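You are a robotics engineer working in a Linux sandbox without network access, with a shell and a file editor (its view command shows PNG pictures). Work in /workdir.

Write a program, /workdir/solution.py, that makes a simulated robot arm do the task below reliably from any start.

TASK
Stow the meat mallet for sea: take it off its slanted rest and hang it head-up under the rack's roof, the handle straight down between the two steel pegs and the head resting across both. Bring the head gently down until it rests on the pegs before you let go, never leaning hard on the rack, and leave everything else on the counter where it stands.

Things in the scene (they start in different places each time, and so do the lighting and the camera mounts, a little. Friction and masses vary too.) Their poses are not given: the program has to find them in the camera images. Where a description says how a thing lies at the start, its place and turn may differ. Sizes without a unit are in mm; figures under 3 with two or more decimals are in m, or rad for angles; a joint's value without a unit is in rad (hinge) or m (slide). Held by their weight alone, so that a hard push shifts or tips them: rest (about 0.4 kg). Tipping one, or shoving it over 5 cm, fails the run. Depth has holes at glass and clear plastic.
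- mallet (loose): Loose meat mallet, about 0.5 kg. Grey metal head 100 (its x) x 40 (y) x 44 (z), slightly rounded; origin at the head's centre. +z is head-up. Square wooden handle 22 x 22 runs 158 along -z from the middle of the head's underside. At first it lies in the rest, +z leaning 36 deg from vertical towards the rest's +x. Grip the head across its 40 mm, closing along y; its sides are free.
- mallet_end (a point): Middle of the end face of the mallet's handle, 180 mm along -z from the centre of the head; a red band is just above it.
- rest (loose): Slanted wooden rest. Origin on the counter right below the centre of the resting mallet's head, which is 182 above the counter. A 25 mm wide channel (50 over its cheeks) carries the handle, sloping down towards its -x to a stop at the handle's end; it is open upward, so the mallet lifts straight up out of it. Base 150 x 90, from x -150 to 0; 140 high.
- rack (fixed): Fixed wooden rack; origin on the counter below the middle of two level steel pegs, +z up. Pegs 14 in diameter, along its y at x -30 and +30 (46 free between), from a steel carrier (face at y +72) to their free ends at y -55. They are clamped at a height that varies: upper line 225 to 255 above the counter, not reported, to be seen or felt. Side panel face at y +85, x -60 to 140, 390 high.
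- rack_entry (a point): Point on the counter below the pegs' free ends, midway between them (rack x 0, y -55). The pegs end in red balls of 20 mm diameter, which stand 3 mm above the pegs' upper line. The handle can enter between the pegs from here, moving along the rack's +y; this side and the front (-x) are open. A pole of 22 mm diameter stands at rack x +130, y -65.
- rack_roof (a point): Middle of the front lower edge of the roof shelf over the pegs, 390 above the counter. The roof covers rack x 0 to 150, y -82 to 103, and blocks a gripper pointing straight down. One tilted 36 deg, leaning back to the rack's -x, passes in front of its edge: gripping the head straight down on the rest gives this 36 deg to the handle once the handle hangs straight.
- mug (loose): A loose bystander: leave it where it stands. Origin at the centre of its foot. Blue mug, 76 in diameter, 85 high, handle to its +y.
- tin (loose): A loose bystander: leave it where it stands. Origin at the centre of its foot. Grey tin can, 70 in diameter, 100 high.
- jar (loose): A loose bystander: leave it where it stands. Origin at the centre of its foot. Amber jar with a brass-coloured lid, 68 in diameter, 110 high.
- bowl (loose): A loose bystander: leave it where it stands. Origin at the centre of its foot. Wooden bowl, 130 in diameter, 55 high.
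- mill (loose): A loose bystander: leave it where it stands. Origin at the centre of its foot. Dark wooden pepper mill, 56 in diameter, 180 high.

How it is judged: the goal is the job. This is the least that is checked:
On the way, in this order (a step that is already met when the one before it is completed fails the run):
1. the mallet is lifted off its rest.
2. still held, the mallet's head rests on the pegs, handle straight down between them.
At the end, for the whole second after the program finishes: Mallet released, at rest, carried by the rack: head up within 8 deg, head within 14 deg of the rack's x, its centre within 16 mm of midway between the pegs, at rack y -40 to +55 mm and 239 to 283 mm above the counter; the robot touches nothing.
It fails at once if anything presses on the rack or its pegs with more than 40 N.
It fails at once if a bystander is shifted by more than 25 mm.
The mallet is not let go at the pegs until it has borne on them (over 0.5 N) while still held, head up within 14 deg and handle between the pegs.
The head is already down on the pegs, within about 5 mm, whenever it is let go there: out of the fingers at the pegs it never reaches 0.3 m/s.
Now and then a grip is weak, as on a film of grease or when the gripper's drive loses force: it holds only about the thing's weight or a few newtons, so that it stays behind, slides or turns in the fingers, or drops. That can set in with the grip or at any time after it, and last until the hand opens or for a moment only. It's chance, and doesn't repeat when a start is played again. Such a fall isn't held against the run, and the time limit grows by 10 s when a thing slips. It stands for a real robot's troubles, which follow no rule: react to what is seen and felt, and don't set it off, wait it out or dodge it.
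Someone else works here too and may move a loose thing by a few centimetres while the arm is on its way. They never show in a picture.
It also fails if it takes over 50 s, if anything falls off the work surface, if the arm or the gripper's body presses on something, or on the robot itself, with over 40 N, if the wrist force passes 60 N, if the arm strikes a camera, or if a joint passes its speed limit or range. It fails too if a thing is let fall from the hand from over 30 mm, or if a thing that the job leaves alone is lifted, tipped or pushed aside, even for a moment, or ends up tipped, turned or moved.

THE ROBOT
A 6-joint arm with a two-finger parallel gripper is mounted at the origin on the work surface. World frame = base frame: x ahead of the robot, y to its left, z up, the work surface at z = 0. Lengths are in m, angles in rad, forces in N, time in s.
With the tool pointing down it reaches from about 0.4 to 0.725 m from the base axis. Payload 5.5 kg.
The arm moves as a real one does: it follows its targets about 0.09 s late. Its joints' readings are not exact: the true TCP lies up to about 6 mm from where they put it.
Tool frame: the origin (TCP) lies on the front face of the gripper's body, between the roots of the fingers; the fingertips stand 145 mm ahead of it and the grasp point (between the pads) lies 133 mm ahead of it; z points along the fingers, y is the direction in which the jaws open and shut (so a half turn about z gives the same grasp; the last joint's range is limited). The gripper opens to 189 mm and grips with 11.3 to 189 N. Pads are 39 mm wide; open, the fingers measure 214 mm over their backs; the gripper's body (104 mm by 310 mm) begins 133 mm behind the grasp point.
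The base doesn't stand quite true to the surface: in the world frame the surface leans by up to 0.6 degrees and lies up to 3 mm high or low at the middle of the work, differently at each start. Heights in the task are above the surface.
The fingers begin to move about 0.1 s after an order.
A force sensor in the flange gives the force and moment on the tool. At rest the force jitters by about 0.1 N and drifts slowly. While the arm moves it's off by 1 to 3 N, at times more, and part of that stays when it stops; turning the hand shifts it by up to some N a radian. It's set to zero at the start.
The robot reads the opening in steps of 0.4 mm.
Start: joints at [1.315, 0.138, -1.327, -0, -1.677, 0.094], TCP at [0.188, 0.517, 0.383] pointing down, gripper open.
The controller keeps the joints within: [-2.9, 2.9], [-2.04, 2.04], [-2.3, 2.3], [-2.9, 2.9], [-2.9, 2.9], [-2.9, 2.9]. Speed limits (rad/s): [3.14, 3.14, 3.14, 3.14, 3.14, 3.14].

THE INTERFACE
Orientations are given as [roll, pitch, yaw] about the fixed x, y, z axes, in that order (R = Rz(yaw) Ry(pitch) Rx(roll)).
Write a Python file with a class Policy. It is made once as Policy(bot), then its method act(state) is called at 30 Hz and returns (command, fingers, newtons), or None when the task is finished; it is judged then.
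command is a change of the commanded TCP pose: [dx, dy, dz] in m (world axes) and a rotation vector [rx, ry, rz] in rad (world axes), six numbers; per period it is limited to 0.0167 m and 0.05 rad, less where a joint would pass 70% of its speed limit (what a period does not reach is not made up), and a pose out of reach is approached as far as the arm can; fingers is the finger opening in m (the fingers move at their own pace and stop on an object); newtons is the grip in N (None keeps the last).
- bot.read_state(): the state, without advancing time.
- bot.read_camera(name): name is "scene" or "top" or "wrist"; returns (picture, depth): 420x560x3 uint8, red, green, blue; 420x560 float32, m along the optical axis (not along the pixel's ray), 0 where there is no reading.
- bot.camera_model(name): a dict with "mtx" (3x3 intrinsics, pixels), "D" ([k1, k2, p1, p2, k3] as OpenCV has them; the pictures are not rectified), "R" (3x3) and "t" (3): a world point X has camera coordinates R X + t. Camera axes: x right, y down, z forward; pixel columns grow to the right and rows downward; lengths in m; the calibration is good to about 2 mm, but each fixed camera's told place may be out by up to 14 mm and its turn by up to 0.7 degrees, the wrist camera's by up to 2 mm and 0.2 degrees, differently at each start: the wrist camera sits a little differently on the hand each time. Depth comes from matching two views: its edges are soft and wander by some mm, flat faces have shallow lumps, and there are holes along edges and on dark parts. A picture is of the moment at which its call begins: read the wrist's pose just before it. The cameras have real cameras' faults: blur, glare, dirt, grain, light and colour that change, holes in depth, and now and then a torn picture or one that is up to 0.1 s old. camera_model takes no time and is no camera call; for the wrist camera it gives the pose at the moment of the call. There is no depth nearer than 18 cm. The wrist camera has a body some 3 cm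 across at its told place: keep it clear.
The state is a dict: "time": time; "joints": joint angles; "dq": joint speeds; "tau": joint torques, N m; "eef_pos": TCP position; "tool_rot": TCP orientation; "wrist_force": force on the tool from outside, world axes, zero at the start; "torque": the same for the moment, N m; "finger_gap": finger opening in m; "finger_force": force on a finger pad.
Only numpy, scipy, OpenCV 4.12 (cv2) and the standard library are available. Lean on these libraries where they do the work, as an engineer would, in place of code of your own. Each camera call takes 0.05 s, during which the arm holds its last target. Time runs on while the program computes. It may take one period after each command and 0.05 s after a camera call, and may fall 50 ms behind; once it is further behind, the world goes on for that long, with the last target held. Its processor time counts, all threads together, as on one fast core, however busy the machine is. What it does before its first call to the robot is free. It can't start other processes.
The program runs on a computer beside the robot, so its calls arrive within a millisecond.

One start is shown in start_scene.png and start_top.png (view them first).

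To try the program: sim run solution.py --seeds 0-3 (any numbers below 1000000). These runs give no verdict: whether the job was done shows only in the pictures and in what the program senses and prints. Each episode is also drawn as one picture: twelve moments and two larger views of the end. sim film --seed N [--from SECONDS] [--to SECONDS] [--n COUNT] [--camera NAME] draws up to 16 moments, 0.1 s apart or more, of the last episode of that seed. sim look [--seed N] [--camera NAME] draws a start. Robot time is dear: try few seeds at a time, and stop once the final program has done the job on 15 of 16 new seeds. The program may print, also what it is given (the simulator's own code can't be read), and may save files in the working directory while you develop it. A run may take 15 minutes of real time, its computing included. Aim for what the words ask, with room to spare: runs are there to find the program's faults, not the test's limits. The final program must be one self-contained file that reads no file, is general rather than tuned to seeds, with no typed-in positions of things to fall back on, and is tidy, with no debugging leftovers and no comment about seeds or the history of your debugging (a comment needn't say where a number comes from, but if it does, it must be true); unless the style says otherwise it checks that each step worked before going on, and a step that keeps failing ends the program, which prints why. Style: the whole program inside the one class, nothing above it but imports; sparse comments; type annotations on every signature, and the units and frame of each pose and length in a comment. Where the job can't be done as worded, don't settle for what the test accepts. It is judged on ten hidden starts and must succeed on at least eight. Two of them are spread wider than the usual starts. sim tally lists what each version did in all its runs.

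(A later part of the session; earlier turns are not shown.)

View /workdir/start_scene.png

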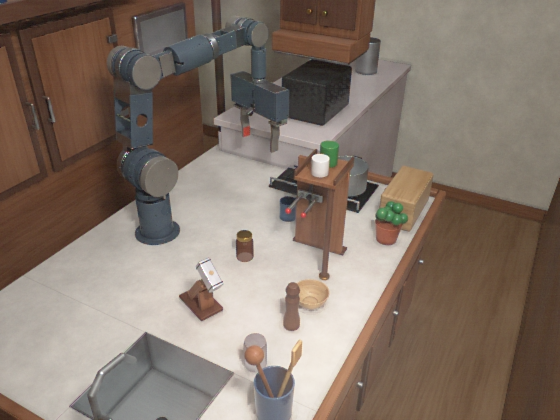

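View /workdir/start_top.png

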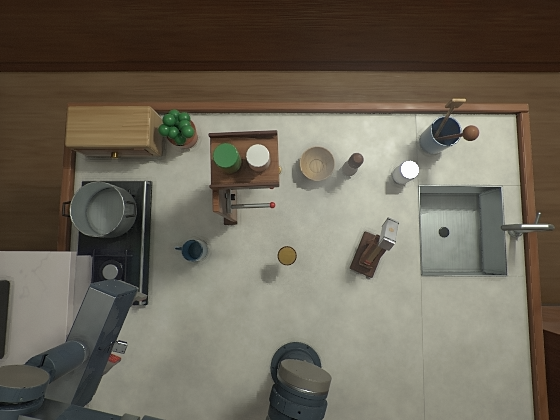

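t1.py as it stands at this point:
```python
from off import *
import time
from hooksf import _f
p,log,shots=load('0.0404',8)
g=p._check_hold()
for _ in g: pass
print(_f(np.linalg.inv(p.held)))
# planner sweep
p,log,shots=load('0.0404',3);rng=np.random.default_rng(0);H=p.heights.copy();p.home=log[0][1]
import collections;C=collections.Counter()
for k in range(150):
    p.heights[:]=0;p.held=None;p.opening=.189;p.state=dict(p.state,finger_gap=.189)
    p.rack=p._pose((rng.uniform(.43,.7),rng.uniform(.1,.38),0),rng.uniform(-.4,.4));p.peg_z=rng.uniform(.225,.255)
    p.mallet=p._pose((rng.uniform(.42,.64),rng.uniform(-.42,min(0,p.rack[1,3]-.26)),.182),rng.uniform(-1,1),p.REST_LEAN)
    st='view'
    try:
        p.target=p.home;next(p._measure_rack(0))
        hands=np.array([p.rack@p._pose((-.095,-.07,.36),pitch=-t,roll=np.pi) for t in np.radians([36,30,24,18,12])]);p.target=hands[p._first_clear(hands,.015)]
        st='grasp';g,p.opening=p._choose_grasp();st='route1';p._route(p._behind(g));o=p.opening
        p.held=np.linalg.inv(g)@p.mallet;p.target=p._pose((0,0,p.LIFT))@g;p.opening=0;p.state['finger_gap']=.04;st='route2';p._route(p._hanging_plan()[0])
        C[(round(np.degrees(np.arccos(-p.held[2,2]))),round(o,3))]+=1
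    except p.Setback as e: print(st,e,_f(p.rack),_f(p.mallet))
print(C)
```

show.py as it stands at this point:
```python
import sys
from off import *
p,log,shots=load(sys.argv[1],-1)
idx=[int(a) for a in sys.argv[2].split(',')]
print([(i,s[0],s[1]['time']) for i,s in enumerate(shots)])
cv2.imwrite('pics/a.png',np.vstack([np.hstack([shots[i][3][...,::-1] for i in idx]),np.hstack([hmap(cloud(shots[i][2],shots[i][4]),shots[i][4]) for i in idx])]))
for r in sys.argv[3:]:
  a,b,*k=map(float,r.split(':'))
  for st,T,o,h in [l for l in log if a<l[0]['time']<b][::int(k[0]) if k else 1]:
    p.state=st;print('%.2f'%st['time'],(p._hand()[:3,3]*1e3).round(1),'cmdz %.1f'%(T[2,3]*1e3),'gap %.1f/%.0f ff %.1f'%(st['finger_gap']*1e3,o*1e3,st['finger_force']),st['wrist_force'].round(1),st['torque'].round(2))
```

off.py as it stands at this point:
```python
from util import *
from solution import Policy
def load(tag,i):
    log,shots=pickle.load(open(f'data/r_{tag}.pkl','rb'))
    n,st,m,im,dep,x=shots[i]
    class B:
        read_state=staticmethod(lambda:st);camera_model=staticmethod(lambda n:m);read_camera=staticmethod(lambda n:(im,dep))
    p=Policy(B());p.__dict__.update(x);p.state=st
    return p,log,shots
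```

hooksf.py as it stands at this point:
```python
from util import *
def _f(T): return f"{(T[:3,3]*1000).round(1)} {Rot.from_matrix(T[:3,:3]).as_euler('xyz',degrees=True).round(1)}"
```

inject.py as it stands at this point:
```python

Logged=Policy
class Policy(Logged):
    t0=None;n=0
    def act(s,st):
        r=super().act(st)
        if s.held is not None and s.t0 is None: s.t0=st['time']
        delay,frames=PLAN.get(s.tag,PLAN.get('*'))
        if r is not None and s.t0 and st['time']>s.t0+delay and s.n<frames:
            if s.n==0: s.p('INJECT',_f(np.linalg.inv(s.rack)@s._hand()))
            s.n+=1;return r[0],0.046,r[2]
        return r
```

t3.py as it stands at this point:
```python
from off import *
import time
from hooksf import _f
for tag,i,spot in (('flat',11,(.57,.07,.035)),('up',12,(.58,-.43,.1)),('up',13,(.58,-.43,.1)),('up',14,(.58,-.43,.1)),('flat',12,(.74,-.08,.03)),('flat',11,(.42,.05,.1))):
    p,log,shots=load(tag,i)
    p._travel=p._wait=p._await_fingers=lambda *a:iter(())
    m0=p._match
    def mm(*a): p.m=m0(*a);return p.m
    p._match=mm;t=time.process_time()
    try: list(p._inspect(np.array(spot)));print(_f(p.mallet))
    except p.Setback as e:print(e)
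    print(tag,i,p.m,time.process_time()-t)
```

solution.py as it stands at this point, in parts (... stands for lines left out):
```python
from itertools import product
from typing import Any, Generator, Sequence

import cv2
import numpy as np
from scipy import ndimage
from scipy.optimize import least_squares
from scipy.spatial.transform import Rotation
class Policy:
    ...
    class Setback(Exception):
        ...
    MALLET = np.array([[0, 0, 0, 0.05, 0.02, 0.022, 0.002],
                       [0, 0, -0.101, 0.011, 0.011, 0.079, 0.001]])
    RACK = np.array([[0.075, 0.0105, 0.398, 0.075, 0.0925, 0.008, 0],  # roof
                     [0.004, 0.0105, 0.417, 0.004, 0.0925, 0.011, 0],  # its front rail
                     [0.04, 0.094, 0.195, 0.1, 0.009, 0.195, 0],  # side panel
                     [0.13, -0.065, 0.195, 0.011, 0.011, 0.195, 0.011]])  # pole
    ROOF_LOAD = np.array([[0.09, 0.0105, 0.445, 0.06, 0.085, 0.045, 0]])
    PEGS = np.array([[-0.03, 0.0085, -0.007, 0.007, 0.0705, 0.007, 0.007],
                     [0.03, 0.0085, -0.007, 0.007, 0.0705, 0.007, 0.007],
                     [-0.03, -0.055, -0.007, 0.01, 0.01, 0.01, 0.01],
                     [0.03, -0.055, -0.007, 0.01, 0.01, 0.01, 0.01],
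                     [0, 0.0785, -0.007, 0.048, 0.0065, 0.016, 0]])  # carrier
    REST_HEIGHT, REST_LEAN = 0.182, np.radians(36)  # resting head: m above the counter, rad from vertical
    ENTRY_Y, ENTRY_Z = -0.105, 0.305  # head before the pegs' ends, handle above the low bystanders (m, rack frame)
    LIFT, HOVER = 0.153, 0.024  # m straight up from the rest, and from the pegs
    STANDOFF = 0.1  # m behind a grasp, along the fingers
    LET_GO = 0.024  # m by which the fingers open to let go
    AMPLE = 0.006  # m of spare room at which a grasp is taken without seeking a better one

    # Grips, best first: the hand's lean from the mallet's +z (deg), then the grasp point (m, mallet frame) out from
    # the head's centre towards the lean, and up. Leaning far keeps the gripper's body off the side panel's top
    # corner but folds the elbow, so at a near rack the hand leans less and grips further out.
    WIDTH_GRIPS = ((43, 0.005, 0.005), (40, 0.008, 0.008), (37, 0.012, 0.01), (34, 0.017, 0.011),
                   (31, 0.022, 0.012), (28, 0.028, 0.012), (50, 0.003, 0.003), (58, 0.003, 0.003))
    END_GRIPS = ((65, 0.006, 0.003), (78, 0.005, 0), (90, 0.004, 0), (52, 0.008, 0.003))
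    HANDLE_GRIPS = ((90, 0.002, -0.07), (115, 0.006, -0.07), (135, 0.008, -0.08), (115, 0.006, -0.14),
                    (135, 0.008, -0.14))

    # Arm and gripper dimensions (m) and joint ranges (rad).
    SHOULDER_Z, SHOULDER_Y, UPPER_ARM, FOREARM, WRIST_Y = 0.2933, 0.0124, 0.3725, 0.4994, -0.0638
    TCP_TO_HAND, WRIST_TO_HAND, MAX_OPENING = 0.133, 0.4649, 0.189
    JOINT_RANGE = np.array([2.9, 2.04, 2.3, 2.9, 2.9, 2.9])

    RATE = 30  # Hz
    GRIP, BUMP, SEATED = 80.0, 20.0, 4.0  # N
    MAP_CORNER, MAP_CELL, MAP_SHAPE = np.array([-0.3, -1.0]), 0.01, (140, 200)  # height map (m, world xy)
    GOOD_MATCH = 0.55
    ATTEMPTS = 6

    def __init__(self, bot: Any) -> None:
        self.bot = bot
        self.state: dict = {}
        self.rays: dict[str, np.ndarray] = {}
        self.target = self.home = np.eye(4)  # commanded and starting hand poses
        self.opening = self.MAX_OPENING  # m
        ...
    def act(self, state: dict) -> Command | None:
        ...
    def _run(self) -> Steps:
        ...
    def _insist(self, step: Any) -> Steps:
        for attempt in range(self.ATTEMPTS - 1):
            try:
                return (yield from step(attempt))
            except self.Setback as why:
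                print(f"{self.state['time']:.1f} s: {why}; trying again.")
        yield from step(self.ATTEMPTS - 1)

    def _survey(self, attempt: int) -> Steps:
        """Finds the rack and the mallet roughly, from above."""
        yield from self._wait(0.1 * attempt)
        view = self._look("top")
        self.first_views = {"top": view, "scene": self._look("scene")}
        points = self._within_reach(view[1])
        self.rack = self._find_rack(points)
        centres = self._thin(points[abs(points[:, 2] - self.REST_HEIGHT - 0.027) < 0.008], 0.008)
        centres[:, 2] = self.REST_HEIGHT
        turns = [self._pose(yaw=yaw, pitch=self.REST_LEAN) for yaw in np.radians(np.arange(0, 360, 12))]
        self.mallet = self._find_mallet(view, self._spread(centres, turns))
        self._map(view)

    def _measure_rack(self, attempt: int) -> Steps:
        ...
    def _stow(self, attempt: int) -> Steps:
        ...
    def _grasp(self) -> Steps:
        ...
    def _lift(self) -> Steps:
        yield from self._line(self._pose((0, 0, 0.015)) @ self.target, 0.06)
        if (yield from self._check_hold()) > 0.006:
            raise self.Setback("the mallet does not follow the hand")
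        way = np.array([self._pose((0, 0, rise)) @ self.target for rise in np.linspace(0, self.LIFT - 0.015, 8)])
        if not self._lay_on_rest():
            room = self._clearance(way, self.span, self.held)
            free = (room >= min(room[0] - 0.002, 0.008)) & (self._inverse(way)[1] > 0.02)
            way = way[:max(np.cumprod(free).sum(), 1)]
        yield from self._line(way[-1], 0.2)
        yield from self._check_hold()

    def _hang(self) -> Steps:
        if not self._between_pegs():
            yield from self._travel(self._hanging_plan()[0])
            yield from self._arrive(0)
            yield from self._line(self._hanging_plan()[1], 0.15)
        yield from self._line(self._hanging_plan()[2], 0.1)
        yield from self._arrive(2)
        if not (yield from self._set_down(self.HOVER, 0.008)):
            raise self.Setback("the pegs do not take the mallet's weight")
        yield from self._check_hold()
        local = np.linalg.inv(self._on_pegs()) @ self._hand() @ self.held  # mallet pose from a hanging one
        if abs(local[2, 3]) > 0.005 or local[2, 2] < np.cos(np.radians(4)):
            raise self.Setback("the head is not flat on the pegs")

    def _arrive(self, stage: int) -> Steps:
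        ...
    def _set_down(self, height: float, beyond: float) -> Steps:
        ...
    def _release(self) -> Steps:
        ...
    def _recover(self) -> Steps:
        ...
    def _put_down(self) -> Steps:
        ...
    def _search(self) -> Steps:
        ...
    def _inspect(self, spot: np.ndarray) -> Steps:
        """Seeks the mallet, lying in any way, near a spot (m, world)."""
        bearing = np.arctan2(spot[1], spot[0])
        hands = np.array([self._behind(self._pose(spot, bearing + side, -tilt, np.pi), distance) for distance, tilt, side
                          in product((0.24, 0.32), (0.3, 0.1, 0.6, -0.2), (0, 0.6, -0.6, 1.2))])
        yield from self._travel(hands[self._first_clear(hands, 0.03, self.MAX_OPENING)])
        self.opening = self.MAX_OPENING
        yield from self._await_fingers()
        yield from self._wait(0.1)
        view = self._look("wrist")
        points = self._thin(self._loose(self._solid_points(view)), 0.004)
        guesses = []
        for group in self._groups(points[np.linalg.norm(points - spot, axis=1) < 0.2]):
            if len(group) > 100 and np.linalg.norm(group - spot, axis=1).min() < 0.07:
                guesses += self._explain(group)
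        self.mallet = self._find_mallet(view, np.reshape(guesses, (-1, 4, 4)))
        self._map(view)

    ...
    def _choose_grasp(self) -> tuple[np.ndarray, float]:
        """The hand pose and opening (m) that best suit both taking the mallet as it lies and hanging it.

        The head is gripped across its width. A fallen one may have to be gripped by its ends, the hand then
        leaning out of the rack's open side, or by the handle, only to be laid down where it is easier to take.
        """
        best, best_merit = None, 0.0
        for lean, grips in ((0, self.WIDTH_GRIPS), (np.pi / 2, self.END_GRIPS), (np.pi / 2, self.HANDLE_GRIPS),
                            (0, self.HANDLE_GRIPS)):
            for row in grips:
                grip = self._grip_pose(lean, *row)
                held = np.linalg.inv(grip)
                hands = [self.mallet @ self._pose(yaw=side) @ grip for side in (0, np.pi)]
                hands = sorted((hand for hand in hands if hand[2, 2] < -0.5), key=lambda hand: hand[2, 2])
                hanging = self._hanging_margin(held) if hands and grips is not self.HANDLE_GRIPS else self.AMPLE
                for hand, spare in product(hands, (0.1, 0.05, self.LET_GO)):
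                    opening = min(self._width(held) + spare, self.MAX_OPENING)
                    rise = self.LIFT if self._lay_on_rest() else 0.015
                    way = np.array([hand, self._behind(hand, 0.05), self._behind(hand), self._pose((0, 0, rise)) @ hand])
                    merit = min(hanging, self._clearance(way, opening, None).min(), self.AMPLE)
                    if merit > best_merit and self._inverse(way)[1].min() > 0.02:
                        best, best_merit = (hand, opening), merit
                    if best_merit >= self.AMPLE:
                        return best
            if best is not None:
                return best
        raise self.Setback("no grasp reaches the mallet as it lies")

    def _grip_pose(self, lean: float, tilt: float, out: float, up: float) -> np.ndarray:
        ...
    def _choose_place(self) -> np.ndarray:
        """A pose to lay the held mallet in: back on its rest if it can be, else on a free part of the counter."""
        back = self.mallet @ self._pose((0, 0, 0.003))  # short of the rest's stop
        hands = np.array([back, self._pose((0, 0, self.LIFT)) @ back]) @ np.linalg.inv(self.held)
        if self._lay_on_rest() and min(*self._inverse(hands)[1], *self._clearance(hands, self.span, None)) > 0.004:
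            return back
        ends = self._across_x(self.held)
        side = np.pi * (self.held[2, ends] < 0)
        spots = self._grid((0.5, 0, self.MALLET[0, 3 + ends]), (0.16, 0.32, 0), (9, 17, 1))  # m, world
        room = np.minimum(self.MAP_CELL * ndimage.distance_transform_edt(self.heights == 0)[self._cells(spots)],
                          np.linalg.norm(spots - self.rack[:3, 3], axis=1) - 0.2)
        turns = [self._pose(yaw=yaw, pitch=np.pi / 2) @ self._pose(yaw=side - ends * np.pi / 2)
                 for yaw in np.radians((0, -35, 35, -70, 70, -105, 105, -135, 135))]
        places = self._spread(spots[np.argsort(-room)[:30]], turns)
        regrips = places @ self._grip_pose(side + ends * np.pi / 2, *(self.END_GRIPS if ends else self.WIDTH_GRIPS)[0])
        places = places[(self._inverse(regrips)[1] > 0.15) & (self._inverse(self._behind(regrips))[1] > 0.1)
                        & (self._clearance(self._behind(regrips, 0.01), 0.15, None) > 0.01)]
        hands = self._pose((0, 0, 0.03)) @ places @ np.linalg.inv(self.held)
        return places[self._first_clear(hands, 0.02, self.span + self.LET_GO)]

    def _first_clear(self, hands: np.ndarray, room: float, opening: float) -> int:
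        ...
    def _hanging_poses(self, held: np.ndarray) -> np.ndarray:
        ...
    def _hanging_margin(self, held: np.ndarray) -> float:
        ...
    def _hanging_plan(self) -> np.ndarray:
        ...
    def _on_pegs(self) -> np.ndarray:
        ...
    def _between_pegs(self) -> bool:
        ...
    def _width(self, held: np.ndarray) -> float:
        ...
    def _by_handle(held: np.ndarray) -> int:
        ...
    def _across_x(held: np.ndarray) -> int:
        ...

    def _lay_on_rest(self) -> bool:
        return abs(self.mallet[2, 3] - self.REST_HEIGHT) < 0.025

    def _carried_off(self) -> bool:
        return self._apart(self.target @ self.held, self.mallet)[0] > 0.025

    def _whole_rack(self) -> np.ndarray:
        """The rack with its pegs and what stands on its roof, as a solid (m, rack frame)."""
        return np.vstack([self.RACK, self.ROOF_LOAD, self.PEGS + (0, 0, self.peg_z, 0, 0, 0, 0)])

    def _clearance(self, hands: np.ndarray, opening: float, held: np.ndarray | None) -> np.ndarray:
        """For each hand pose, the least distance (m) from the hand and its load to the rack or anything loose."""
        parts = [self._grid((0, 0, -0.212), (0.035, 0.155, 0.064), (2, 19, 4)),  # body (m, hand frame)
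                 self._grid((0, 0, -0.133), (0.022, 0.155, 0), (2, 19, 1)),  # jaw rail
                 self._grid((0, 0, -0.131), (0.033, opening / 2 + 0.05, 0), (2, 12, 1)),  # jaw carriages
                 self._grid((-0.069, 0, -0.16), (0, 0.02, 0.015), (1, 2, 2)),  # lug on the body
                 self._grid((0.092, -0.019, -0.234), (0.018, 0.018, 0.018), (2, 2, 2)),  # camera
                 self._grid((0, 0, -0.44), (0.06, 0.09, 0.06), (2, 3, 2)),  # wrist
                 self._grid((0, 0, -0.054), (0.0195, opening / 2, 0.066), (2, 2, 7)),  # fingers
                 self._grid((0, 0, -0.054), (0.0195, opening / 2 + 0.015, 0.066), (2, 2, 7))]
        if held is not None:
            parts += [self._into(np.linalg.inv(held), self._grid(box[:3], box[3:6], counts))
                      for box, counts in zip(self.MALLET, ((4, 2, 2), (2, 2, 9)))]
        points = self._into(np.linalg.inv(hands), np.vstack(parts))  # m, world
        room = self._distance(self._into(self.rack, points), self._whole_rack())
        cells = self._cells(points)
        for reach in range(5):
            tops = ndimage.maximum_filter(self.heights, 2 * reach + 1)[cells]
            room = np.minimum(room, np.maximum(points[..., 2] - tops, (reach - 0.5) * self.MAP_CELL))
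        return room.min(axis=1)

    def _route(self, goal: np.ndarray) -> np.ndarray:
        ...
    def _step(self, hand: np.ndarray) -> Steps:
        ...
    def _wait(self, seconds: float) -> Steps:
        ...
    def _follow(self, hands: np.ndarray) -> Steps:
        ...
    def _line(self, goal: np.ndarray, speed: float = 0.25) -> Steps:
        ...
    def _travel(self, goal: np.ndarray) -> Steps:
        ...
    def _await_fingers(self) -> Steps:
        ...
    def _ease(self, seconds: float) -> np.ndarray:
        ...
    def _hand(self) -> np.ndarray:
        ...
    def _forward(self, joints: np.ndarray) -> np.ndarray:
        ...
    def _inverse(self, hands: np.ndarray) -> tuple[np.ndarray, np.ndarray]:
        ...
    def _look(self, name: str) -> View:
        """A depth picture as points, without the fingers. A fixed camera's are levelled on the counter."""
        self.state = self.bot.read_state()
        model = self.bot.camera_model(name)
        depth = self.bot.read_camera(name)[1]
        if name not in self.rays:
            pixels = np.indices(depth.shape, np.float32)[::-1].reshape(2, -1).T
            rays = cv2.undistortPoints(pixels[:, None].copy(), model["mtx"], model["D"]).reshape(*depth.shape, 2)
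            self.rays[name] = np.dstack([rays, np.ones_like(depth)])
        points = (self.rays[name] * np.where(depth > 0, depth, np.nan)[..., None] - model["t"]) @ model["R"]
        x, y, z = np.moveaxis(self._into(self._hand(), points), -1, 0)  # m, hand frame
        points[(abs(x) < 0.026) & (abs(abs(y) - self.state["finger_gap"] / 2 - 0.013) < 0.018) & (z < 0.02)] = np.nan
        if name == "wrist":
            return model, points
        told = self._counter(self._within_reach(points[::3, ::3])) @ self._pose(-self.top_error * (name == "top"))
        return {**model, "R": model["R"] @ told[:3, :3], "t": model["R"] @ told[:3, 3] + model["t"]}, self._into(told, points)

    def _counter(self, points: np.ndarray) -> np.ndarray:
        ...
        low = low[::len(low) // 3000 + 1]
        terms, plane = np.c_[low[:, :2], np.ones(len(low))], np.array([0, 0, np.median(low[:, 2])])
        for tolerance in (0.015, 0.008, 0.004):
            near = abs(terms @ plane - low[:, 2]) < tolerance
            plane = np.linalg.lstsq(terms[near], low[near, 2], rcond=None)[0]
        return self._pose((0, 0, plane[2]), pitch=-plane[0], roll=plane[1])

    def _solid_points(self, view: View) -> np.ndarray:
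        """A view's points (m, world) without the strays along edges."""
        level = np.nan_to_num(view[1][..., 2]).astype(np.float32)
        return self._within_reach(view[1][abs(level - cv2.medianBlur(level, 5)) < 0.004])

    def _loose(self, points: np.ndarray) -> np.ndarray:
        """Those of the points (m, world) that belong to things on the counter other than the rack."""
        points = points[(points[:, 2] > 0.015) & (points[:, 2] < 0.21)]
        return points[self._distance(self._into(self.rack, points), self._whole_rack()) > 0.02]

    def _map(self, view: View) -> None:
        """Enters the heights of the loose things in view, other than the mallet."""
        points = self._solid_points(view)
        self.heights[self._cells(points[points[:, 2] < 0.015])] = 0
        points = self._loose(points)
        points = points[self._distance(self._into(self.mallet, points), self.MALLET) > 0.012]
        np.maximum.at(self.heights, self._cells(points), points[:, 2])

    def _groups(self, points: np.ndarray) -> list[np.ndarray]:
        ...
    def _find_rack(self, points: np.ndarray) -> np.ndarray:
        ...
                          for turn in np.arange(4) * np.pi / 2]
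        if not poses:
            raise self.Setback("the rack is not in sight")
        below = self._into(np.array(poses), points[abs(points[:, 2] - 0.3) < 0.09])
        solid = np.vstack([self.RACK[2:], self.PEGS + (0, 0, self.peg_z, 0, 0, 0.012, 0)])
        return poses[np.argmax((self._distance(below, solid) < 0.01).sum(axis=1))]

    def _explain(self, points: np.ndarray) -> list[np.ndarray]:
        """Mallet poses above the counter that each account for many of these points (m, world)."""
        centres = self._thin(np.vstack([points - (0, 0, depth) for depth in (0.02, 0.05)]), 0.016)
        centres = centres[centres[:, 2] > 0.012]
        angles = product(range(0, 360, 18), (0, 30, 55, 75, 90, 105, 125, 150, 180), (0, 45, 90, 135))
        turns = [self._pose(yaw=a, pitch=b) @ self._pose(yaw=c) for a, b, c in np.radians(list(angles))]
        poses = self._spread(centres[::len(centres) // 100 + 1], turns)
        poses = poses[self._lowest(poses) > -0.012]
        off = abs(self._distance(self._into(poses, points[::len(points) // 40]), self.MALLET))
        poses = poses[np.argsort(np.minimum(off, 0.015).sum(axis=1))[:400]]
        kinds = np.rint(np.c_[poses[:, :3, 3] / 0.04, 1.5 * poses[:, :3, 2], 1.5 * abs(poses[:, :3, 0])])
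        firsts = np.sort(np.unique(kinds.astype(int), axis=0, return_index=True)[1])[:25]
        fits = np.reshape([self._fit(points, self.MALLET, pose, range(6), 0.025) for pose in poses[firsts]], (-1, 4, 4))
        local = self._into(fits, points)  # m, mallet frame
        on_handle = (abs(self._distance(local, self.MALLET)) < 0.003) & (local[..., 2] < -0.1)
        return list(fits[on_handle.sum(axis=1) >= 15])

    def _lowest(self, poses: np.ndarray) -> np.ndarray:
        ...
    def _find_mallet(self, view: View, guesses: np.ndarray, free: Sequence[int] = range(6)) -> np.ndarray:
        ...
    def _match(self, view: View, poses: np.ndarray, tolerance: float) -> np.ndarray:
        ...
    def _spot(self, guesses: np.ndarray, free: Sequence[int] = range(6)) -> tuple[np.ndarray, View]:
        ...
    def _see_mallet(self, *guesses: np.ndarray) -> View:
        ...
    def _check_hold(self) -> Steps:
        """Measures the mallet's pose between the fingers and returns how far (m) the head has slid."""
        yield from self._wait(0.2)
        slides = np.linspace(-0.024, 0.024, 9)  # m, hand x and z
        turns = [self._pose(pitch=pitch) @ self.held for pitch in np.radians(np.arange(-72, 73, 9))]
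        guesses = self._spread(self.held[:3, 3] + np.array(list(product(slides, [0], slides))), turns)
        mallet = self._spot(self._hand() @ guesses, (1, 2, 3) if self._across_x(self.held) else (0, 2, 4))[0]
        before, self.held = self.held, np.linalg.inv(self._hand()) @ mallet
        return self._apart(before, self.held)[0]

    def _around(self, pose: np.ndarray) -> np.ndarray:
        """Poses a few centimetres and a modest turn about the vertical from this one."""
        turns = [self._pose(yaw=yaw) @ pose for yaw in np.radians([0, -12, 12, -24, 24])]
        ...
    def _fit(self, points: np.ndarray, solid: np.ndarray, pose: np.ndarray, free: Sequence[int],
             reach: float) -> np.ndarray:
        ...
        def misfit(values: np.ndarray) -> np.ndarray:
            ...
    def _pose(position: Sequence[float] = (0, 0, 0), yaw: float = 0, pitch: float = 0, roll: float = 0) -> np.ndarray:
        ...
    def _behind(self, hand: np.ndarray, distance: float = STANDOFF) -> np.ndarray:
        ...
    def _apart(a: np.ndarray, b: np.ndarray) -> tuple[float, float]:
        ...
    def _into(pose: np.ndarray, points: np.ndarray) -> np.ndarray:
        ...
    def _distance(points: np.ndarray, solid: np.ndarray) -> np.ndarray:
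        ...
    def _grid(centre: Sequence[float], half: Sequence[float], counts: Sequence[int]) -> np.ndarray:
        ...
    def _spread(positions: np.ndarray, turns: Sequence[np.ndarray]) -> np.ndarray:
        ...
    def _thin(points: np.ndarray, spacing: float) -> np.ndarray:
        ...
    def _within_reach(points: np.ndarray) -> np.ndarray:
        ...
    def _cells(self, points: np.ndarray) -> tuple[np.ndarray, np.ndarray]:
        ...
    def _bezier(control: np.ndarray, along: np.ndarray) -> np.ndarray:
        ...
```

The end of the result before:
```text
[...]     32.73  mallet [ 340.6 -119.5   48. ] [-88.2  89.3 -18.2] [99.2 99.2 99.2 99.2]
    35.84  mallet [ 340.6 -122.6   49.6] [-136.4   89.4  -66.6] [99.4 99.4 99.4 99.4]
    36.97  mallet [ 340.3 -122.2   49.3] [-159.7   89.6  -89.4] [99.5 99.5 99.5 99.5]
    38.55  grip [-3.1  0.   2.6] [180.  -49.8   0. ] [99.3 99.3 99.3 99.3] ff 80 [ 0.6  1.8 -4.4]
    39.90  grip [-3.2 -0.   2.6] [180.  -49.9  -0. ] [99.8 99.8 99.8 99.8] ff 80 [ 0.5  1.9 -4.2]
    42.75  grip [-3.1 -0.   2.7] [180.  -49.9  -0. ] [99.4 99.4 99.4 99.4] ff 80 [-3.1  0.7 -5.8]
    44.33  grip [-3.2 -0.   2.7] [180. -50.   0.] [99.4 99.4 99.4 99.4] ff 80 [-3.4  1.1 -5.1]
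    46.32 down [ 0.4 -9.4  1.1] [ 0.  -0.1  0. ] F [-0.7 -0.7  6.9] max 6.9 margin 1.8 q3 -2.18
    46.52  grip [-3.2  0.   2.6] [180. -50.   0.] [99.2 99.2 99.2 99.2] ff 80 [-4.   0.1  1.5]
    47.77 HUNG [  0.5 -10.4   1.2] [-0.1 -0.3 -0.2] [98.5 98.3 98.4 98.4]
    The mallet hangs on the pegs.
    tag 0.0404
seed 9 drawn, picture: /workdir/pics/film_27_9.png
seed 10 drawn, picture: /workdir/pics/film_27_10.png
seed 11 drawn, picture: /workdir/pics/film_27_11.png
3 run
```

```bash
cd /workdir; python3 - <<'E'
s=open('/workdir/solution.py').read()
def rep(a,b,n=1):
    global s
    assert s.count(a)==n,(s.count(a),a)
    s=s.replace(a,b)
rep("""        room = self._distance(self._into(self.rack, points), self._whole_rack())
""","""        room = np.minimum(self._from_rack(points), self._distance(points, self.COLUMN))
""")
rep("""        return room.min(axis=1)
""","""        wrists = hands[:, :3, 3] - self.WRIST_TO_HAND * hands[:, :3, 2]
        forearms = wrists[:, None] * [(share, share, 1) for share in (1, 0.8, 0.6)]  # roughly (m, world)
        return np.minimum(room.min(axis=1), self._from_rack(forearms).min(axis=1) - self.WRIST_RADIUS)
""")
rep("from the hand and its load to the rack or anything loose","from the arm's end and its load to anything else")
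rep('''    def _whole_rack(self) -> np.ndarray:
        """The rack with its pegs and what stands on its roof, as a solid (m, rack frame)."""
        return np.vstack([self.RACK, self.ROOF_LOAD, self.PEGS + (0, 0, self.peg_z, 0, 0, 0, 0)])
''','''    def _from_rack(self, points: np.ndarray) -> np.ndarray:
        """Distances (m) from points (m, world) to the rack, its pegs and what stands on its roof."""
        solid = np.vstack([self.RACK, self.ROOF_LOAD, self.PEGS + (0, 0, self.peg_z, 0, 0, 0, 0)])
        return self._distance(self._into(self.rack, points), solid)
''')
rep("self._distance(self._into(self.rack, points), self._whole_rack())","self._from_rack(points)")
rep("""    TCP_TO_HAND, WRIST_TO_HAND, MAX_OPENING = 0.133, 0.4649, 0.189
""","""    TCP_TO_HAND, WRIST_TO_HAND, WRIST_RADIUS, MAX_OPENING = 0.133, 0.4649, 0.135, 0.189
    COLUMN = np.array([[0, 0, 0.15, 0.16, 0.16, 0.3, 0.16]])  # solid round the base and shoulder (m, world)
""")
rep("""            raise self.Setback("the mallet does not follow the hand")
""","""            raise self.Setback("the mallet does not follow the hand")
        if self._between_pegs():
            return
""")
rep("abs(local[2, 3]) > 0.005","abs(local[2, 3]) > 0.007")
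rep("step: Any","step: Callable[[int], Steps]")
rep("import Any, Generator","import Any, Callable, Generator")
rep("""        return {**model, "R": model["R"] @ told[:3, :3], "t": model["R"] @ told[:3, 3] + model["t"]}, self._into(told, points)""",
"""        model = {**model, "R": model["R"] @ told[:3, :3], "t": model["R"] @ told[:3, 3] + model["t"]}
        return model, self._into(told, points)""")
open('/workdir/solution.py','w').write(s)
E
awk 'length>120{print FILENAME":"FNR": "$0}' solution.py; python3 t1.py; sed -i "s/'0.0347',6/'flat',6/" t2.py; python3 t2.py
(cat solution.py hooks.py inject.py; echo "PLAN={'0.0347':(2.9,12),'0.0779':(0.75,12),'0.0404':(4.9,60)}") | sed "s/s.n+=1;return r\[0\],0.046,r\[2\]/s.n+=1;return r[0],max(r[1],0.046),r[2]/" > devi.py; sim run devi.py --seeds 9-11 | cut -c1-150
```

```text
solution.py:313:         hands = np.array([self._behind(self._pose(spot, bearing + side, -tilt, np.pi), distance) for distance, tilt, side
solution.py:348:                     way = np.array([hand, self._behind(hand, 0.05), self._behind(hand), self._pose((0, 0, rise)) @ hand])
('end', '40') 3
('end', 'FAIL grasp') 6
('end', 'FAIL place') 1
('end', 'FAIL route2') 2
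('end', 'H>40') 18
('flat', '100') 49
('flat', 'FAIL grasp') 16
('flat', 'FAIL route2') 3
('flat', 'H>100') 22
('top', 'FAIL grasp') 2
('top', 'FAIL place') 11
('top', 'H>100') 17
seed 9: stopped at 50.00 s: out of time (50.0 s, 4.63 s of it while the program computed)
  peaks (forces smoothed over 0.04 s; joint_speed as a share of its limit): {'wrist_N': 7.6, 'joint_speed': 0.42}
  printed:
     0.05  mallet [ 524.5 -370.4  181.7] [ -2.9  34.7 -21.3] [78.  78.1 79.7 79.7]
     2.51 rack [598.9 171.2  -0.9] [-0.8  0.5  0.7] peg 224.4 coarse [618.7 179.    0. ] [ 0.   0.  -0.2]
     4.69  mallet [ 514.3 -373.5  183.6] [ -0.3  36.6 -19. ] [99.3 99.3 99.3 96.6]
     5.71  mallet [ 514.6 -373.6  183.9] [ -0.   36.7 -18.5] [99.6 99.4 99.4 99.3]
     7.29  grip [-5.1 -0.   4.7] [180.  -43.1   0. ] [99.3 99.3 99.3 99.3] ff 80 [-2.2 -1.4 -5. ]
     8.64  grip [-4.9 -0.   4.6] [180. -43.   0.] [99.4 99.4 99.4 99.4] ff 80 [-2.6 -1.2 -4.8]
     9.62 INJECT [ -56.2 -357.   370.8] [174.5 -19.1 -12.8]
    10.2 s: the mallet slipped out of the fingers; trying again.
    11.56 nomatch [-14.5 -12.   -9.3 -32.3]
    11.67 nomatch [-13.7 -18.  -12.6 -15.9]
    13.47 nomatch [ 10.2   0.7  -5.  -48. ]
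    15.95 nomatch [12.6 12.6 10.5 10.2]
    17.53 nomatch [16.9 13.3 12.8 -3.5]
    21.5 s: the mallet is nowhere to be seen; trying again.
    21.46 nomatch [0. 0. 0. 0.]
    21.51 nomatch [0. 0. 0. 0.]
    24.02 nomatch []
    26.40 nomatch [-0.7 12.   1.3 13.4]
    28.02 nomatch [10.5 11.2 14.6 18.4]
    32.0 s: the mallet is nowhere to be seen; trying again.
    31.96 nomatch [0. 0. 0. 0.]
    32.01 nomatch [0. 0. 0. 0.]
    34.52 nomatch []
    36.91 nomatch [14.2 10.  11.6 11. ]
    38.50 nomatch [14.7 18.8 14.8 15.5]
    42.4 s: the mallet is nowhere to be seen; trying again.
    42.40 nomatch [0. 0. 0. 0.]
    42.45 nomatch [0. 0. 0. 0.]
    44.97 nomatch []
    47.35 nomatch [ 9.8 10.  13.3 11.4]
    tag 0.0347
    48.92 nomatch [10.6 15.1 15.  16.1]
seed 10: stopped at 50.00 s: out of time (50.0 s, 4.33 s of it while the program computed)
  peaks (forces smoothed over 0.04 s; joint_speed as a share of its limit): {'wrist_N': 7.59, 'joint_speed': 0.36}
  printed:
     0.05  mallet [ 495.4 -357.1  181. ] [ -0.5  35.2 -35.5] [93.2 93.2 93.1 93.1]
     2.46 rack [592.9 224.   -0.1] [-0.2  0.7  8.5] peg 233.1 coarse [597.1 230.4   0. ] [0.  0.  6.3]
     4.71  mallet [ 502.1 -358.3  181.1] [ -0.5  36.9 -34.2] [90.5 90.5 96.3 90.5]
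     5.76  mallet [ 502.4 -358.8  181.4] [  0.5  37.  -33.4] [99.4 99.4 99.4 99.4]
     7.34  grip [-4.9  0.   5.1] [180. -43.   0.] [99. 99. 99. 99.] ff 80 [ 1.9  1.  -5.9]
     7.53 INJECT [-178.4 -563.2  200.2] [-178.9   -6.3  -42.3]
    8.1 s: the mallet slipped out of the fingers; trying again.
     9.46 nomatch [  1.5 -12.    8.1  25.2]
     9.51 nomatch [  1.3 -10.4  -6.   -6. ]
    11.31 nomatch [ 12.8   0.   18.6 -93.4]
    12.65 nomatch [ 22.7  16.4 -72.1  25.8]
    17.2 s: the mallet is nowhere to be seen; trying again.
    17.16 nomatch [0. 0. 0. 0.]
    17.21 nomatch [0. 0. 0. 0.]
    21.36 nomatch [ 24.7 -76.1  24.7  23. ]
    22.62 nomatch [24.3 12.7 26.1 -8.7]
    27.0 s: the mallet is nowhere to be seen; trying again.
    26.98 nomatch [0. 0. 0. 0.]
    27.02 nomatch [0. 0. 0. 0.]
    31.18 nomatch [ 37.5 -69.9  18.5  14.6]
    32.42 nomatch [20.  25.5 19.3 26.6]
    36.9 s: the mallet is nowhere to be seen; trying again.
    36.93 nomatch [0. 0. 0. 0.]
    36.98 nomatch [0. 0. 0. 0.]
    41.13 nomatch [-71.2   9.9  -1.3   0.2]
    42.42 nomatch [26.5 21.1 18.4  4.6]
    46.7 s: the mallet is nowhere to be seen; trying again.
    46.73 nomatch [0. 0. 0. 0.]
    46.78 nomatch [0. 0. 0. 0.]
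    tag 0.0779
seed 11: ran (16.05 s, 0.28 s of it while the program computed)
  peaks (forces smoothed over 0.04 s; joint_speed as a share of its limit): {'wrist_N': 7.14, 'joint_speed': 0.43}
  printed:
     0.05  mallet [ 482.2 -303.6  181.3] [ -1.5  35.5 -16.7] [91.8 92.5 92.5 92.5]
     2.36 rack [492.4 336.2  -4.6] [-1.  -0.1 -2.1] peg 238.5 coarse [483.8 335.3   0. ] [ 0.   0.  -1.7]
     4.97  mallet [ 492.1 -296.4  180.1] [ -1.   36.1 -17.1] [99.6 99.6 99.5 99.5]
     6.03  mallet [ 492.7 -296.5  180.2] [ -0.4  36.2 -16.8] [99.3 99.4 99.3 99.3]
     7.61  grip [-5.  -0.   5.1] [180.  -43.1   0. ] [99.4 99.4 99.4 99.4] ff 80 [-1.5  1.1 -4.9]
     8.96  grip [-4.9 -0.   5.1] [180. -43.   0.] [99.6 99.6 99.6 99.6] ff 80 [-1.6  1.2 -4.8]
    11.51  grip [-5. -0.  5.] [180. -43.   0.] [99.4 99.4 99.4 99.4] ff 80 [-2.4  0.9 -5.7]
    11.93 INJECT [ -5.  -90.6 306.2] [179.4 -42.8   0.2]
    13.09 nomatch [ 8.  19.7  9.1 16.6]
    13.14 nomatch [15.5 10.1  0.   0. ]
    13.1 s: the mallet is not where it was expected; trying again.
    13.39 nomatch [ 0.  13.9 16.2  0. ]
    13.44 nomatch [15.4 21.6 18.8  0. ]
    13.4 s: the mallet is not where it was expected; trying again.
    13.69 nomatch [13.5 10.  47.   0. ]
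    13.74 nomatch [19.  18.8  0.   0. ]
    13.7 s: the mallet is not where it was expected; trying again.
    13.99 nomatch [ 0.   0.  10.4 12.2]
    14.04 nomatch [0. 0. 0. 0.]
    14.0 s: the mallet is not where it was expected; trying again.
    14.29 nomatch [13.7  0.  15.   0. ]
    14.34 nomatch [15.8 20.7  0.   0. ]
    14.3 s: the mallet is not where it was expected; trying again.
    14.59 nomatch [0.  1.9 5.3 0. ]
    14.64 nomatch [0. 0. 0. 0.]
    Giving up: the mallet is not where it was expected.
    tag 0.0404
seed 9 drawn, picture: /workdir/pics/film_30_9.png
seed 10 drawn, picture: /workdir/pics/film_30_10.png
seed 11 drawn, picture: /workdir/pics/film_30_11.png
3 run
Traceback (most recent call last):
  File "/workdir/t1.py", line 6, in <module>
    for _ in g: pass
             ^
  File "/workdir/solution.py", line 746, in _check_hold
    turns = [self._pose(pitch=pitch) @ self.held for pitch in np.radians(np.arange(-72, 73, 9))]
             ~~~~~~~~~~~~~~~~~~~~~~~~^~~~~~~~~~~
ValueError: matmul: Input operand 1 does not have enough dimensions (has 0, gufunc core with signature (n?,k),(k,m?)->(n?,m?) requires 1)
```

```bash
cd /workdir; python3 show.py 0.0779 8,10,11 >/dev/null; cp pics/a.png pics/b.png; python3 show.py 0.0347 16,11,18; python3 -c "
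import cv2,numpy as np
cv2.imwrite('pics/a.png',np.vstack([cv2.imread('pics/a.png')[:420],cv2.imread('pics/b.png')[:420]]))"
```

View /workdir/pics/a.png

```text
[(0, 'top', 0.0), (1, 'scene', 0.05), (2, 'wrist', 2.5083), (3, 'wrist', 4.6917), (4, 'wrist', 5.7083), (5, 'wrist', 7.2917), (6, 'wrist', 8.6417), (7, 'wrist', 11.5583), (8, 'wrist', 11.6667), (9, 'top', 11.7667), (10, 'scene', 11.8167), (11, 'wrist', 13.4667), (12, 'wrist', 15.95), (13, 'wrist', 17.5333), (14, 'wrist', 21.4583), (15, 'wrist', 21.5083), (16, 'top', 21.5583), (17, 'scene', 21.6083), (18, 'wrist', 24.025), (19, 'wrist', 26.4)]
```

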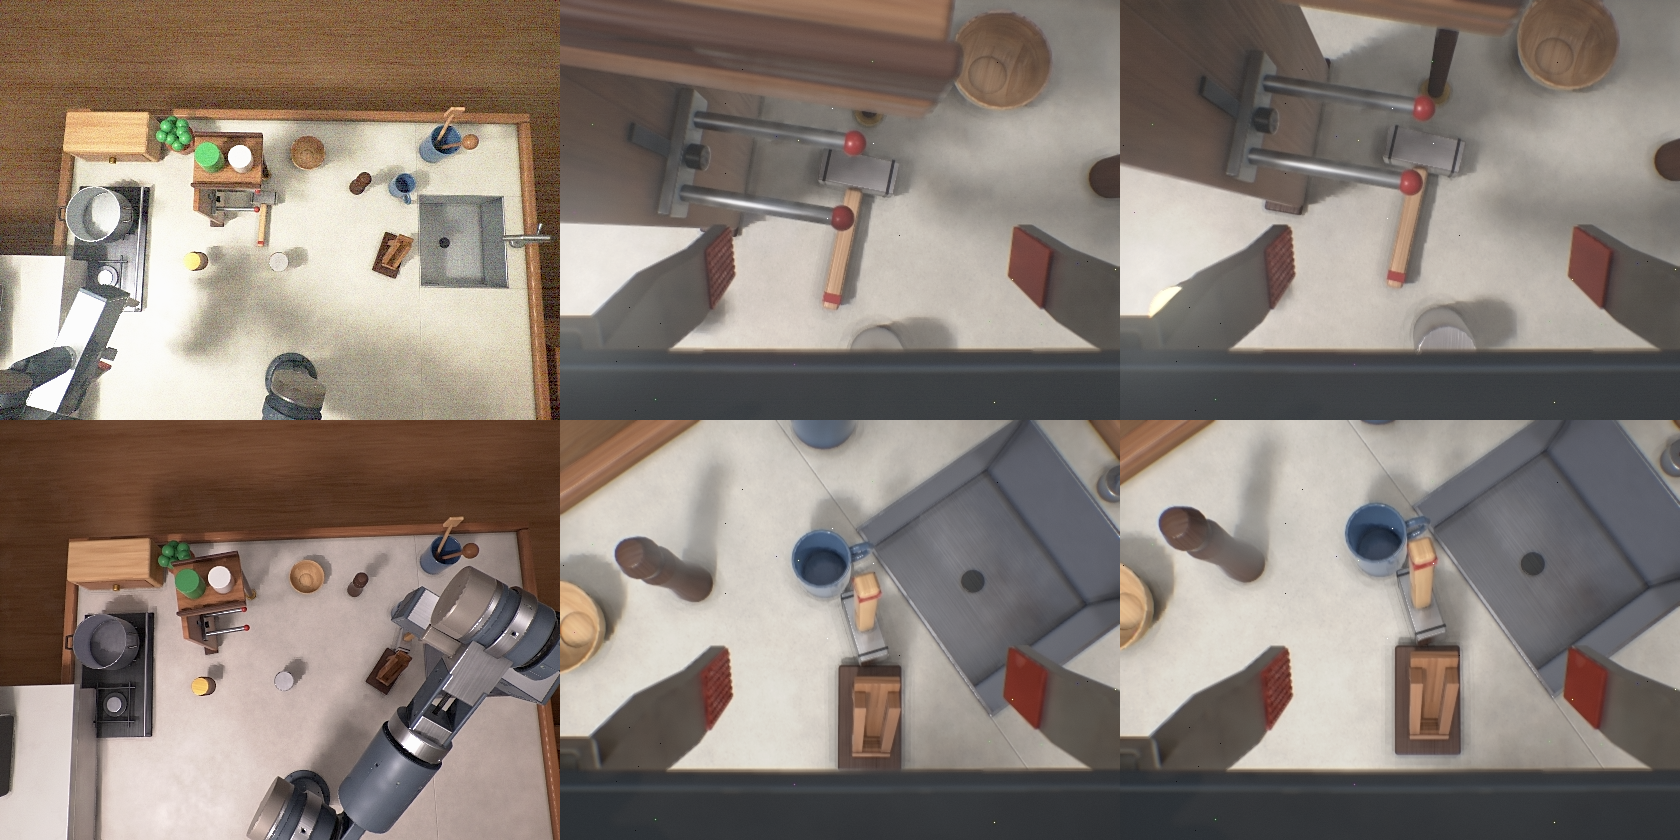

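```bash
cd /workdir; cp data/r_0.0347.pkl data/r_flat2.pkl; cp data/r_0.0779.pkl data/r_up2.pkl; python3 - <<'E'
s=open('/workdir/solution.py').read()
def rep(a,b,n=1):
    global s
    assert s.count(a)==n,(s.count(a),a)
    s=s.replace(a,b)
a=s.index("        guesses = []\n");b=s.index("        self._map(view)\n\n    # ---- Grasps")
s=s[:a]+'''        new = points[:, 2] > ndimage.maximum_filter(self.heights, 3)[self._cells(points)] + 0.01
        points = points[new & (np.linalg.norm(points - spot, axis=1) < 0.2)]
        if len(points) < 80:
            raise self.Setback("nothing new lies there")
        self.mallet = self._find_mallet(view, self._explain(view, points))
'''+s[b:]
rep("def _explain(self, points: np.ndarray) -> list[np.ndarray]:","def _explain(self, view: View, points: np.ndarray) -> np.ndarray:")
rep("many of these points (m, world)","many of these points (m, world) of the view")
rep("""        poses = poses[np.argsort(np.minimum(off, 0.015).sum(axis=1))[:400]]
""","""        misses = np.minimum(off / 0.015, 1).mean(axis=1)
        short = np.argsort(misses)[:3000]
        poses = poses[short[np.argsort(misses[short] - 0.5 * self._match(view, poses[short], 0.014))]]
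""")
rep("return list(fits[on_handle.sum(axis=1) >= 15])","return fits[on_handle.sum(axis=1) >= 15]")
rep("""        mallet = self._spot(self._hand() @ guesses, (1, 2, 3) if self._across_x(self.held) else (0, 2, 4))[0]
""","""        try:
            mallet = self._spot(self._hand() @ guesses, (1, 2, 3) if self._across_x(self.held) else (0, 2, 4))[0]
        except self.Setback:
            if self.state["finger_force"] < 1:
                self.held = None
            raise self.Setback("the mallet cannot be seen between the fingers") from None
""")
rep("""        for attempt in range(self.ATTEMPTS - 1):
            try:
                return (yield from step(attempt))
            except self.Setback as why:
                print(f"{self.state['time']:.1f} s: {why}; trying again.")
        yield from step(self.ATTEMPTS - 1)
""","""        for attempt in range(self.ATTEMPTS):
            try:
                return (yield from step(attempt))
            except self.Setback as why:
                if attempt == self.ATTEMPTS - 1 or self.state["time"] > self.LAST_RETRY:
                    raise
                print(f"{self.state['time']:.1f} s: {why}; trying again.")
""")
rep("    ATTEMPTS = 6\n","    ATTEMPTS, LAST_RETRY = 6, 46.0  # tries per step; time (s) after which none is begun\n")
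rep("""        hands = np.array([self._behind(self._pose(spot, bearing + side, -tilt, np.pi), distance) for distance, tilt, side
                          in product((0.24, 0.32), (0.3, 0.1, 0.6, -0.2), (0, 0.6, -0.6, 1.2))])""","""        hands = np.array([self._behind(self._pose(spot, bearing + side, -tilt, np.pi), back)
                          for back, tilt, side in product((0.24, 0.32), (0.3, 0.1, 0.6, -0.2), (0, 0.6, -0.6, 1.2))])""")
rep("""                    rise = self.LIFT if self._lay_on_rest() else 0.015
                    way = np.array([hand, self._behind(hand, 0.05), self._behind(hand), self._pose((0, 0, rise)) @ hand])""","""                    way = np.array([hand, self._behind(hand, 0.05), self._behind(hand), lift @ hand])""")
rep("""        best, best_merit = None, 0.0
""","""        best, best_merit = None, 0.0
        lift = self._pose((0, 0, self.LIFT if self._lay_on_rest() else self.TRIAL_LIFT))
""")
rep("    LIFT, HOVER = 0.153, 0.024  # m straight up from the rest, and from the pegs\n","    TRIAL_LIFT, LIFT, HOVER = 0.015, 0.153, 0.024  # m, world z: to try the grip, to clear the rest, over the pegs\n")
rep("self._pose((0, 0, 0.015)) @ self.target, 0.06","self._pose((0, 0, self.TRIAL_LIFT)) @ self.target, 0.06")
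rep("self.LIFT - 0.015","self.LIFT - self.TRIAL_LIFT")
rep("[:30]], turns)","[:45]], turns)")
open('/workdir/solution.py','w').write(s)
E
sed -i "s/for tag,i,spot in (/for tag,i,spot in (('flat2',11,(.57,.09,.035)),('flat2',18,(.52,.09,.035)),('flat2',12,(.74,-.08,.035)),('up2',10,(.58,-.41,.1)),('up2',11,(.58,-.41,.1)),/" t3.py; OMP_NUM_THREADS=1 python3 t3.py; sed -i '4,7d' t1.py; python3 t1.py
```

```text
[639.1 111.8  18. ] [90.5  0.6 88.3]
flat2 11 [0.8715 0.8715 0.8715 0.8715] 0.31466212099999996
[639.1 112.7  17.8] [90.5  0.5 88.4]
flat2 18 [0.9044 0.9044 0.9044 0.9044] 0.301806656
the mallet is not where it was expected
flat2 12 [0.1038 0.0914 0.1106 0.1206] 0.35838650800000005
the mallet is not where it was expected
up2 10 [0.3148 0.4466 0.3648 0.3648] 0.4506938330000001
[ 542.2 -375.3   27.2] [179.4  -9.9 161.9]
up2 11 [0.9286 0.3008 0.2825 0.2825] 0.3585868779999999
[633.7 104.   17.4] [90.6  0.6 98.1]
flat 11 [0.8748 0.8748 0.8748 0.8761] 0.3047253569999997
the mallet is not where it was expected
up 12 [0.165  0.1783 0.1618 0.2505] 0.3296005470000001
[ 547.9 -406.3   20.5] [179.7   0.6 -35.7]
up 13 [0.9853 0.9853 0.9853 0.9853] 0.3293341459999999
the mallet is not where it was expected
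up 14 [0.3873 0.3873 0.3829 0.3829] 0.33294261800000013
the mallet is not where it was expected
flat 12 [0.1659 0.1218 0.1114 0.1206] 0.34060089100000024
the mallet is not where it was expected
flat 11 [0.4688 0.4408 0.4694 0.1826] 0.2758895060000004
Traceback (most recent call last):
  File "/workdir/t1.py", line 14, in <module>
    hands=np.array([p.rack@p._pose((-.095,-.07,.36),pitch=-t,roll=np.pi) for t in np.radians([36,30,24,18,12])]);p.target=hands[p._first_clear(hands,.015)]
                                                                                                                                ~~~~~~~~~~~~~~^^^^^^^^^^^^
TypeError: Policy._first_clear() missing 1 required positional argument: 'opening'
```

```bash
cd /workdir; sed -i 's/hands,.015)/hands,.015,.189)/' t1.py; python3 t1.py; cat > t4.py <<'E'
from off import *
from hooksf import _f
for tag,i,T in (('up',12,((.548,-.406,.0205),np.radians(-35.7),0,np.pi)),('up',14,((.548,-.406,.0205),np.radians(-35.7),0,np.pi)),('up2',10,((.5422,-.3753,.027),np.radians(161.9),np.radians(-10),np.pi))):
    p,log,shots=load(tag,i);T=p._pose(*T);v=p._look('wrist')
    P=p._thin(p._loose(p._solid_points(v)),.004);P=P[np.linalg.norm(P-(.58,-.42,.1),axis=1)<.2]
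    from scipy import ndimage
    new=P[:,2]>ndimage.maximum_filter(p.heights,3)[p._cells(P)]+.01;on=p._distance(p._into(T,P),p.MALLET)<.004
    print(len(P),new.sum(),on.sum(),(on&new).sum(),p._match(v,T[None],.014))
print((p.heights[72:90,56:72]*1000).astype(int))
E
python3 t4.py
```

```text
grasp no grasp reaches the mallet as it lies [691.3 104.1   0. ] [ 0.   0.  16.7] [ 630.6 -380.7  182. ] [-0.  36.  54.2]
route2 the mallet cannot be hung as it is held [624.2 104.5   0. ] [ 0.   0.  11.8] [ 624.4 -402.5  182. ] [-0.  36.  39.1]
route2 the mallet cannot be hung as it is held [449.6 105.    0. ] [0.  0.  3.7] [ 634.6 -391.5  182. ] [-0.  36.  -5.5]
route2 the mallet cannot be hung as it is held [499.7 169.2   0. ] [ 0.   0.  12.5] [ 606.1 -375.   182. ] [ 0.  36.  28.4]
Counter({(43, np.float64(0.14)): 115, (40, np.float64(0.14)): 20, (37, np.float64(0.14)): 7, (50, np.float64(0.14)): 2, (34, np.float64(0.14)): 1, (31, np.float64(0.14)): 1})
1960 858 369 353 [0.9944]
2113 1113 496 488 [0.9817]
2298 399 673 315 [0.8759]
[[  0   0   0   0   0   0   0   0   0  82  87   0   0   0  40  61]
 [  0   0   0   0   0   0   0   0 107   0 133   0   0   0  47  76]
 [  0   0   0   0   0   0  16 115   0 175   0   0   0  83  85  81]
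 [  0   0   0   0   0   0  15   0   0 167 165   0  97  88  18   0]
 [  0   0   0   0   0  18   0   0   0   0 168  24 123  20  16   0]
 [  0   0   0   0   0  17   0   0   0   0   0 136 101  18   0   0]
 [  0   0   0   0   0   0   0   0   0   0 125 107  20  17   0   0]
 [  0   0   0   0   0   0   0   0  49 101 127  19  18   0   0   0]
 [  0   0   0   0   0   0   0   0  15  19  20  16   0   0   0   0]
 [  0   0   0   0   0   0   0   0   0   0   0   0   0   0   0   0]
 [  0   0   0 128 129   0   0   0   0   0   0   0   0   0   0   0]
 [  0   0   0   0 131 119 111   0   0   0   0   0   0   0   0   0]
 [  0   0   0   0 144 131   0   0   0   0   0   0   0   0   0   0]
 [  0   0   0   0   0   0 122   0   0   0   0   0   0   0   0   0]
 [  0   0   0   0   0   0   0   0   0   0   0   0   0   0   0   0]
 [  0   0   0   0   0   0   0   0   0   0   0   0   0   0   0   0]
 [  0   0   0   0   0   0   0   0   0   0   0   0   0   0   0   0]
 [  0   0   0   0   0   0   0   0   0   0   0   0   0   0   0   0]]
```

```bash
cd /workdir; python3 - <<'E'
s=open('/workdir/solution.py').read()
def rep(a,b,n=1):
    global s
    assert s.count(a)==n,(s.count(a),a)
    s=s.replace(a,b)
rep("""        points = self._solid_points(view)
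        self.heights""","""        mallet = self._distance(self._into(self.mallet, view[1]), self.MALLET) < 0.004
        points = self._solid_points(np.where(ndimage.maximum_filter(mallet, 5)[..., None], np.nan, view[1]))
        self.heights""")
rep('''    def _solid_points(self, view: View) -> np.ndarray:
        """A view's points (m, world) without the strays along edges."""
        level = np.nan_to_num(view[1][..., 2]).astype(np.float32)
        return self._within_reach(view[1][abs(''','''    def _solid_points(self, points: np.ndarray) -> np.ndarray:
        """A picture's points (m, world) without the strays along edges."""
        level = np.nan_to_num(points[..., 2]).astype(np.float32)
        return self._within_reach(points[abs(''')
rep("self._solid_points(view))","self._solid_points(view[1]))")
rep("centres[::len(centres) // 100 + 1]","centres[::len(centres) // 250 + 1]")
rep("np.argsort(misses)[:3000]","np.argsort(misses)[:15000]")
rep("misses[short] - 0.5 * self._match(view, poses[short], 0.014)","0.5 * misses[short] - self._match(view, poses[short], 0.014)")
rep("pose, range(6), 0.025)","pose, range(6), 0.015)")
open('/workdir/solution.py','w').write(s)
E
OMP_NUM_THREADS=1 python3 t3.py
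```

```text
[639.1 111.8  18. ] [90.5  0.6 88.3]
flat2 11 [0.8715 0.8715 0.8715 0.8715] 0.43289296699999996
[639.1 112.7  17.8] [90.5  0.5 88.4]
flat2 18 [0.9044 0.9044 0.9044 0.9044] 0.37187307299999994
the mallet is not where it was expected
flat2 12 [0.1384 0.1194 0.1096 0.1498] 0.43408022699999993
the mallet is not where it was expected
up2 10 [0.3238 0.4396 0.4396 0.3536] 0.5564084740000002
the mallet is not where it was expected
up2 11 [0.3206 0.2794 0.2792 0.2792] 0.57359202
[633.7 104.   17.4] [90.6  0.6 98.1]
flat 11 [0.8748 0.8748 0.8748 0.8761] 0.41633687099999994
[ 548.  -406.    20.6] [-179.9   -0.8  144.7]
up 12 [0.9879 0.9879 0.9879 0.9879] 0.566608328
[ 547.9 -406.3   20.5] [-179.7   -0.6  144.3]
up 13 [0.9853 0.9853 0.9853 0.9853] 0.5318444740000001
[ 548.2 -406.6   20.9] [180.   -0.8 143.3]
up 14 [0.9903 0.9903 0.391  0.3909] 0.5829665449999997
the mallet is not where it was expected
flat 12 [0.0746 0.1266 0.1655 0.1208] 0.4156626699999997
the mallet is not where it was expected
flat 11 [ 0.0276  0.0593 -0.6545] 0.21826412400000006
```

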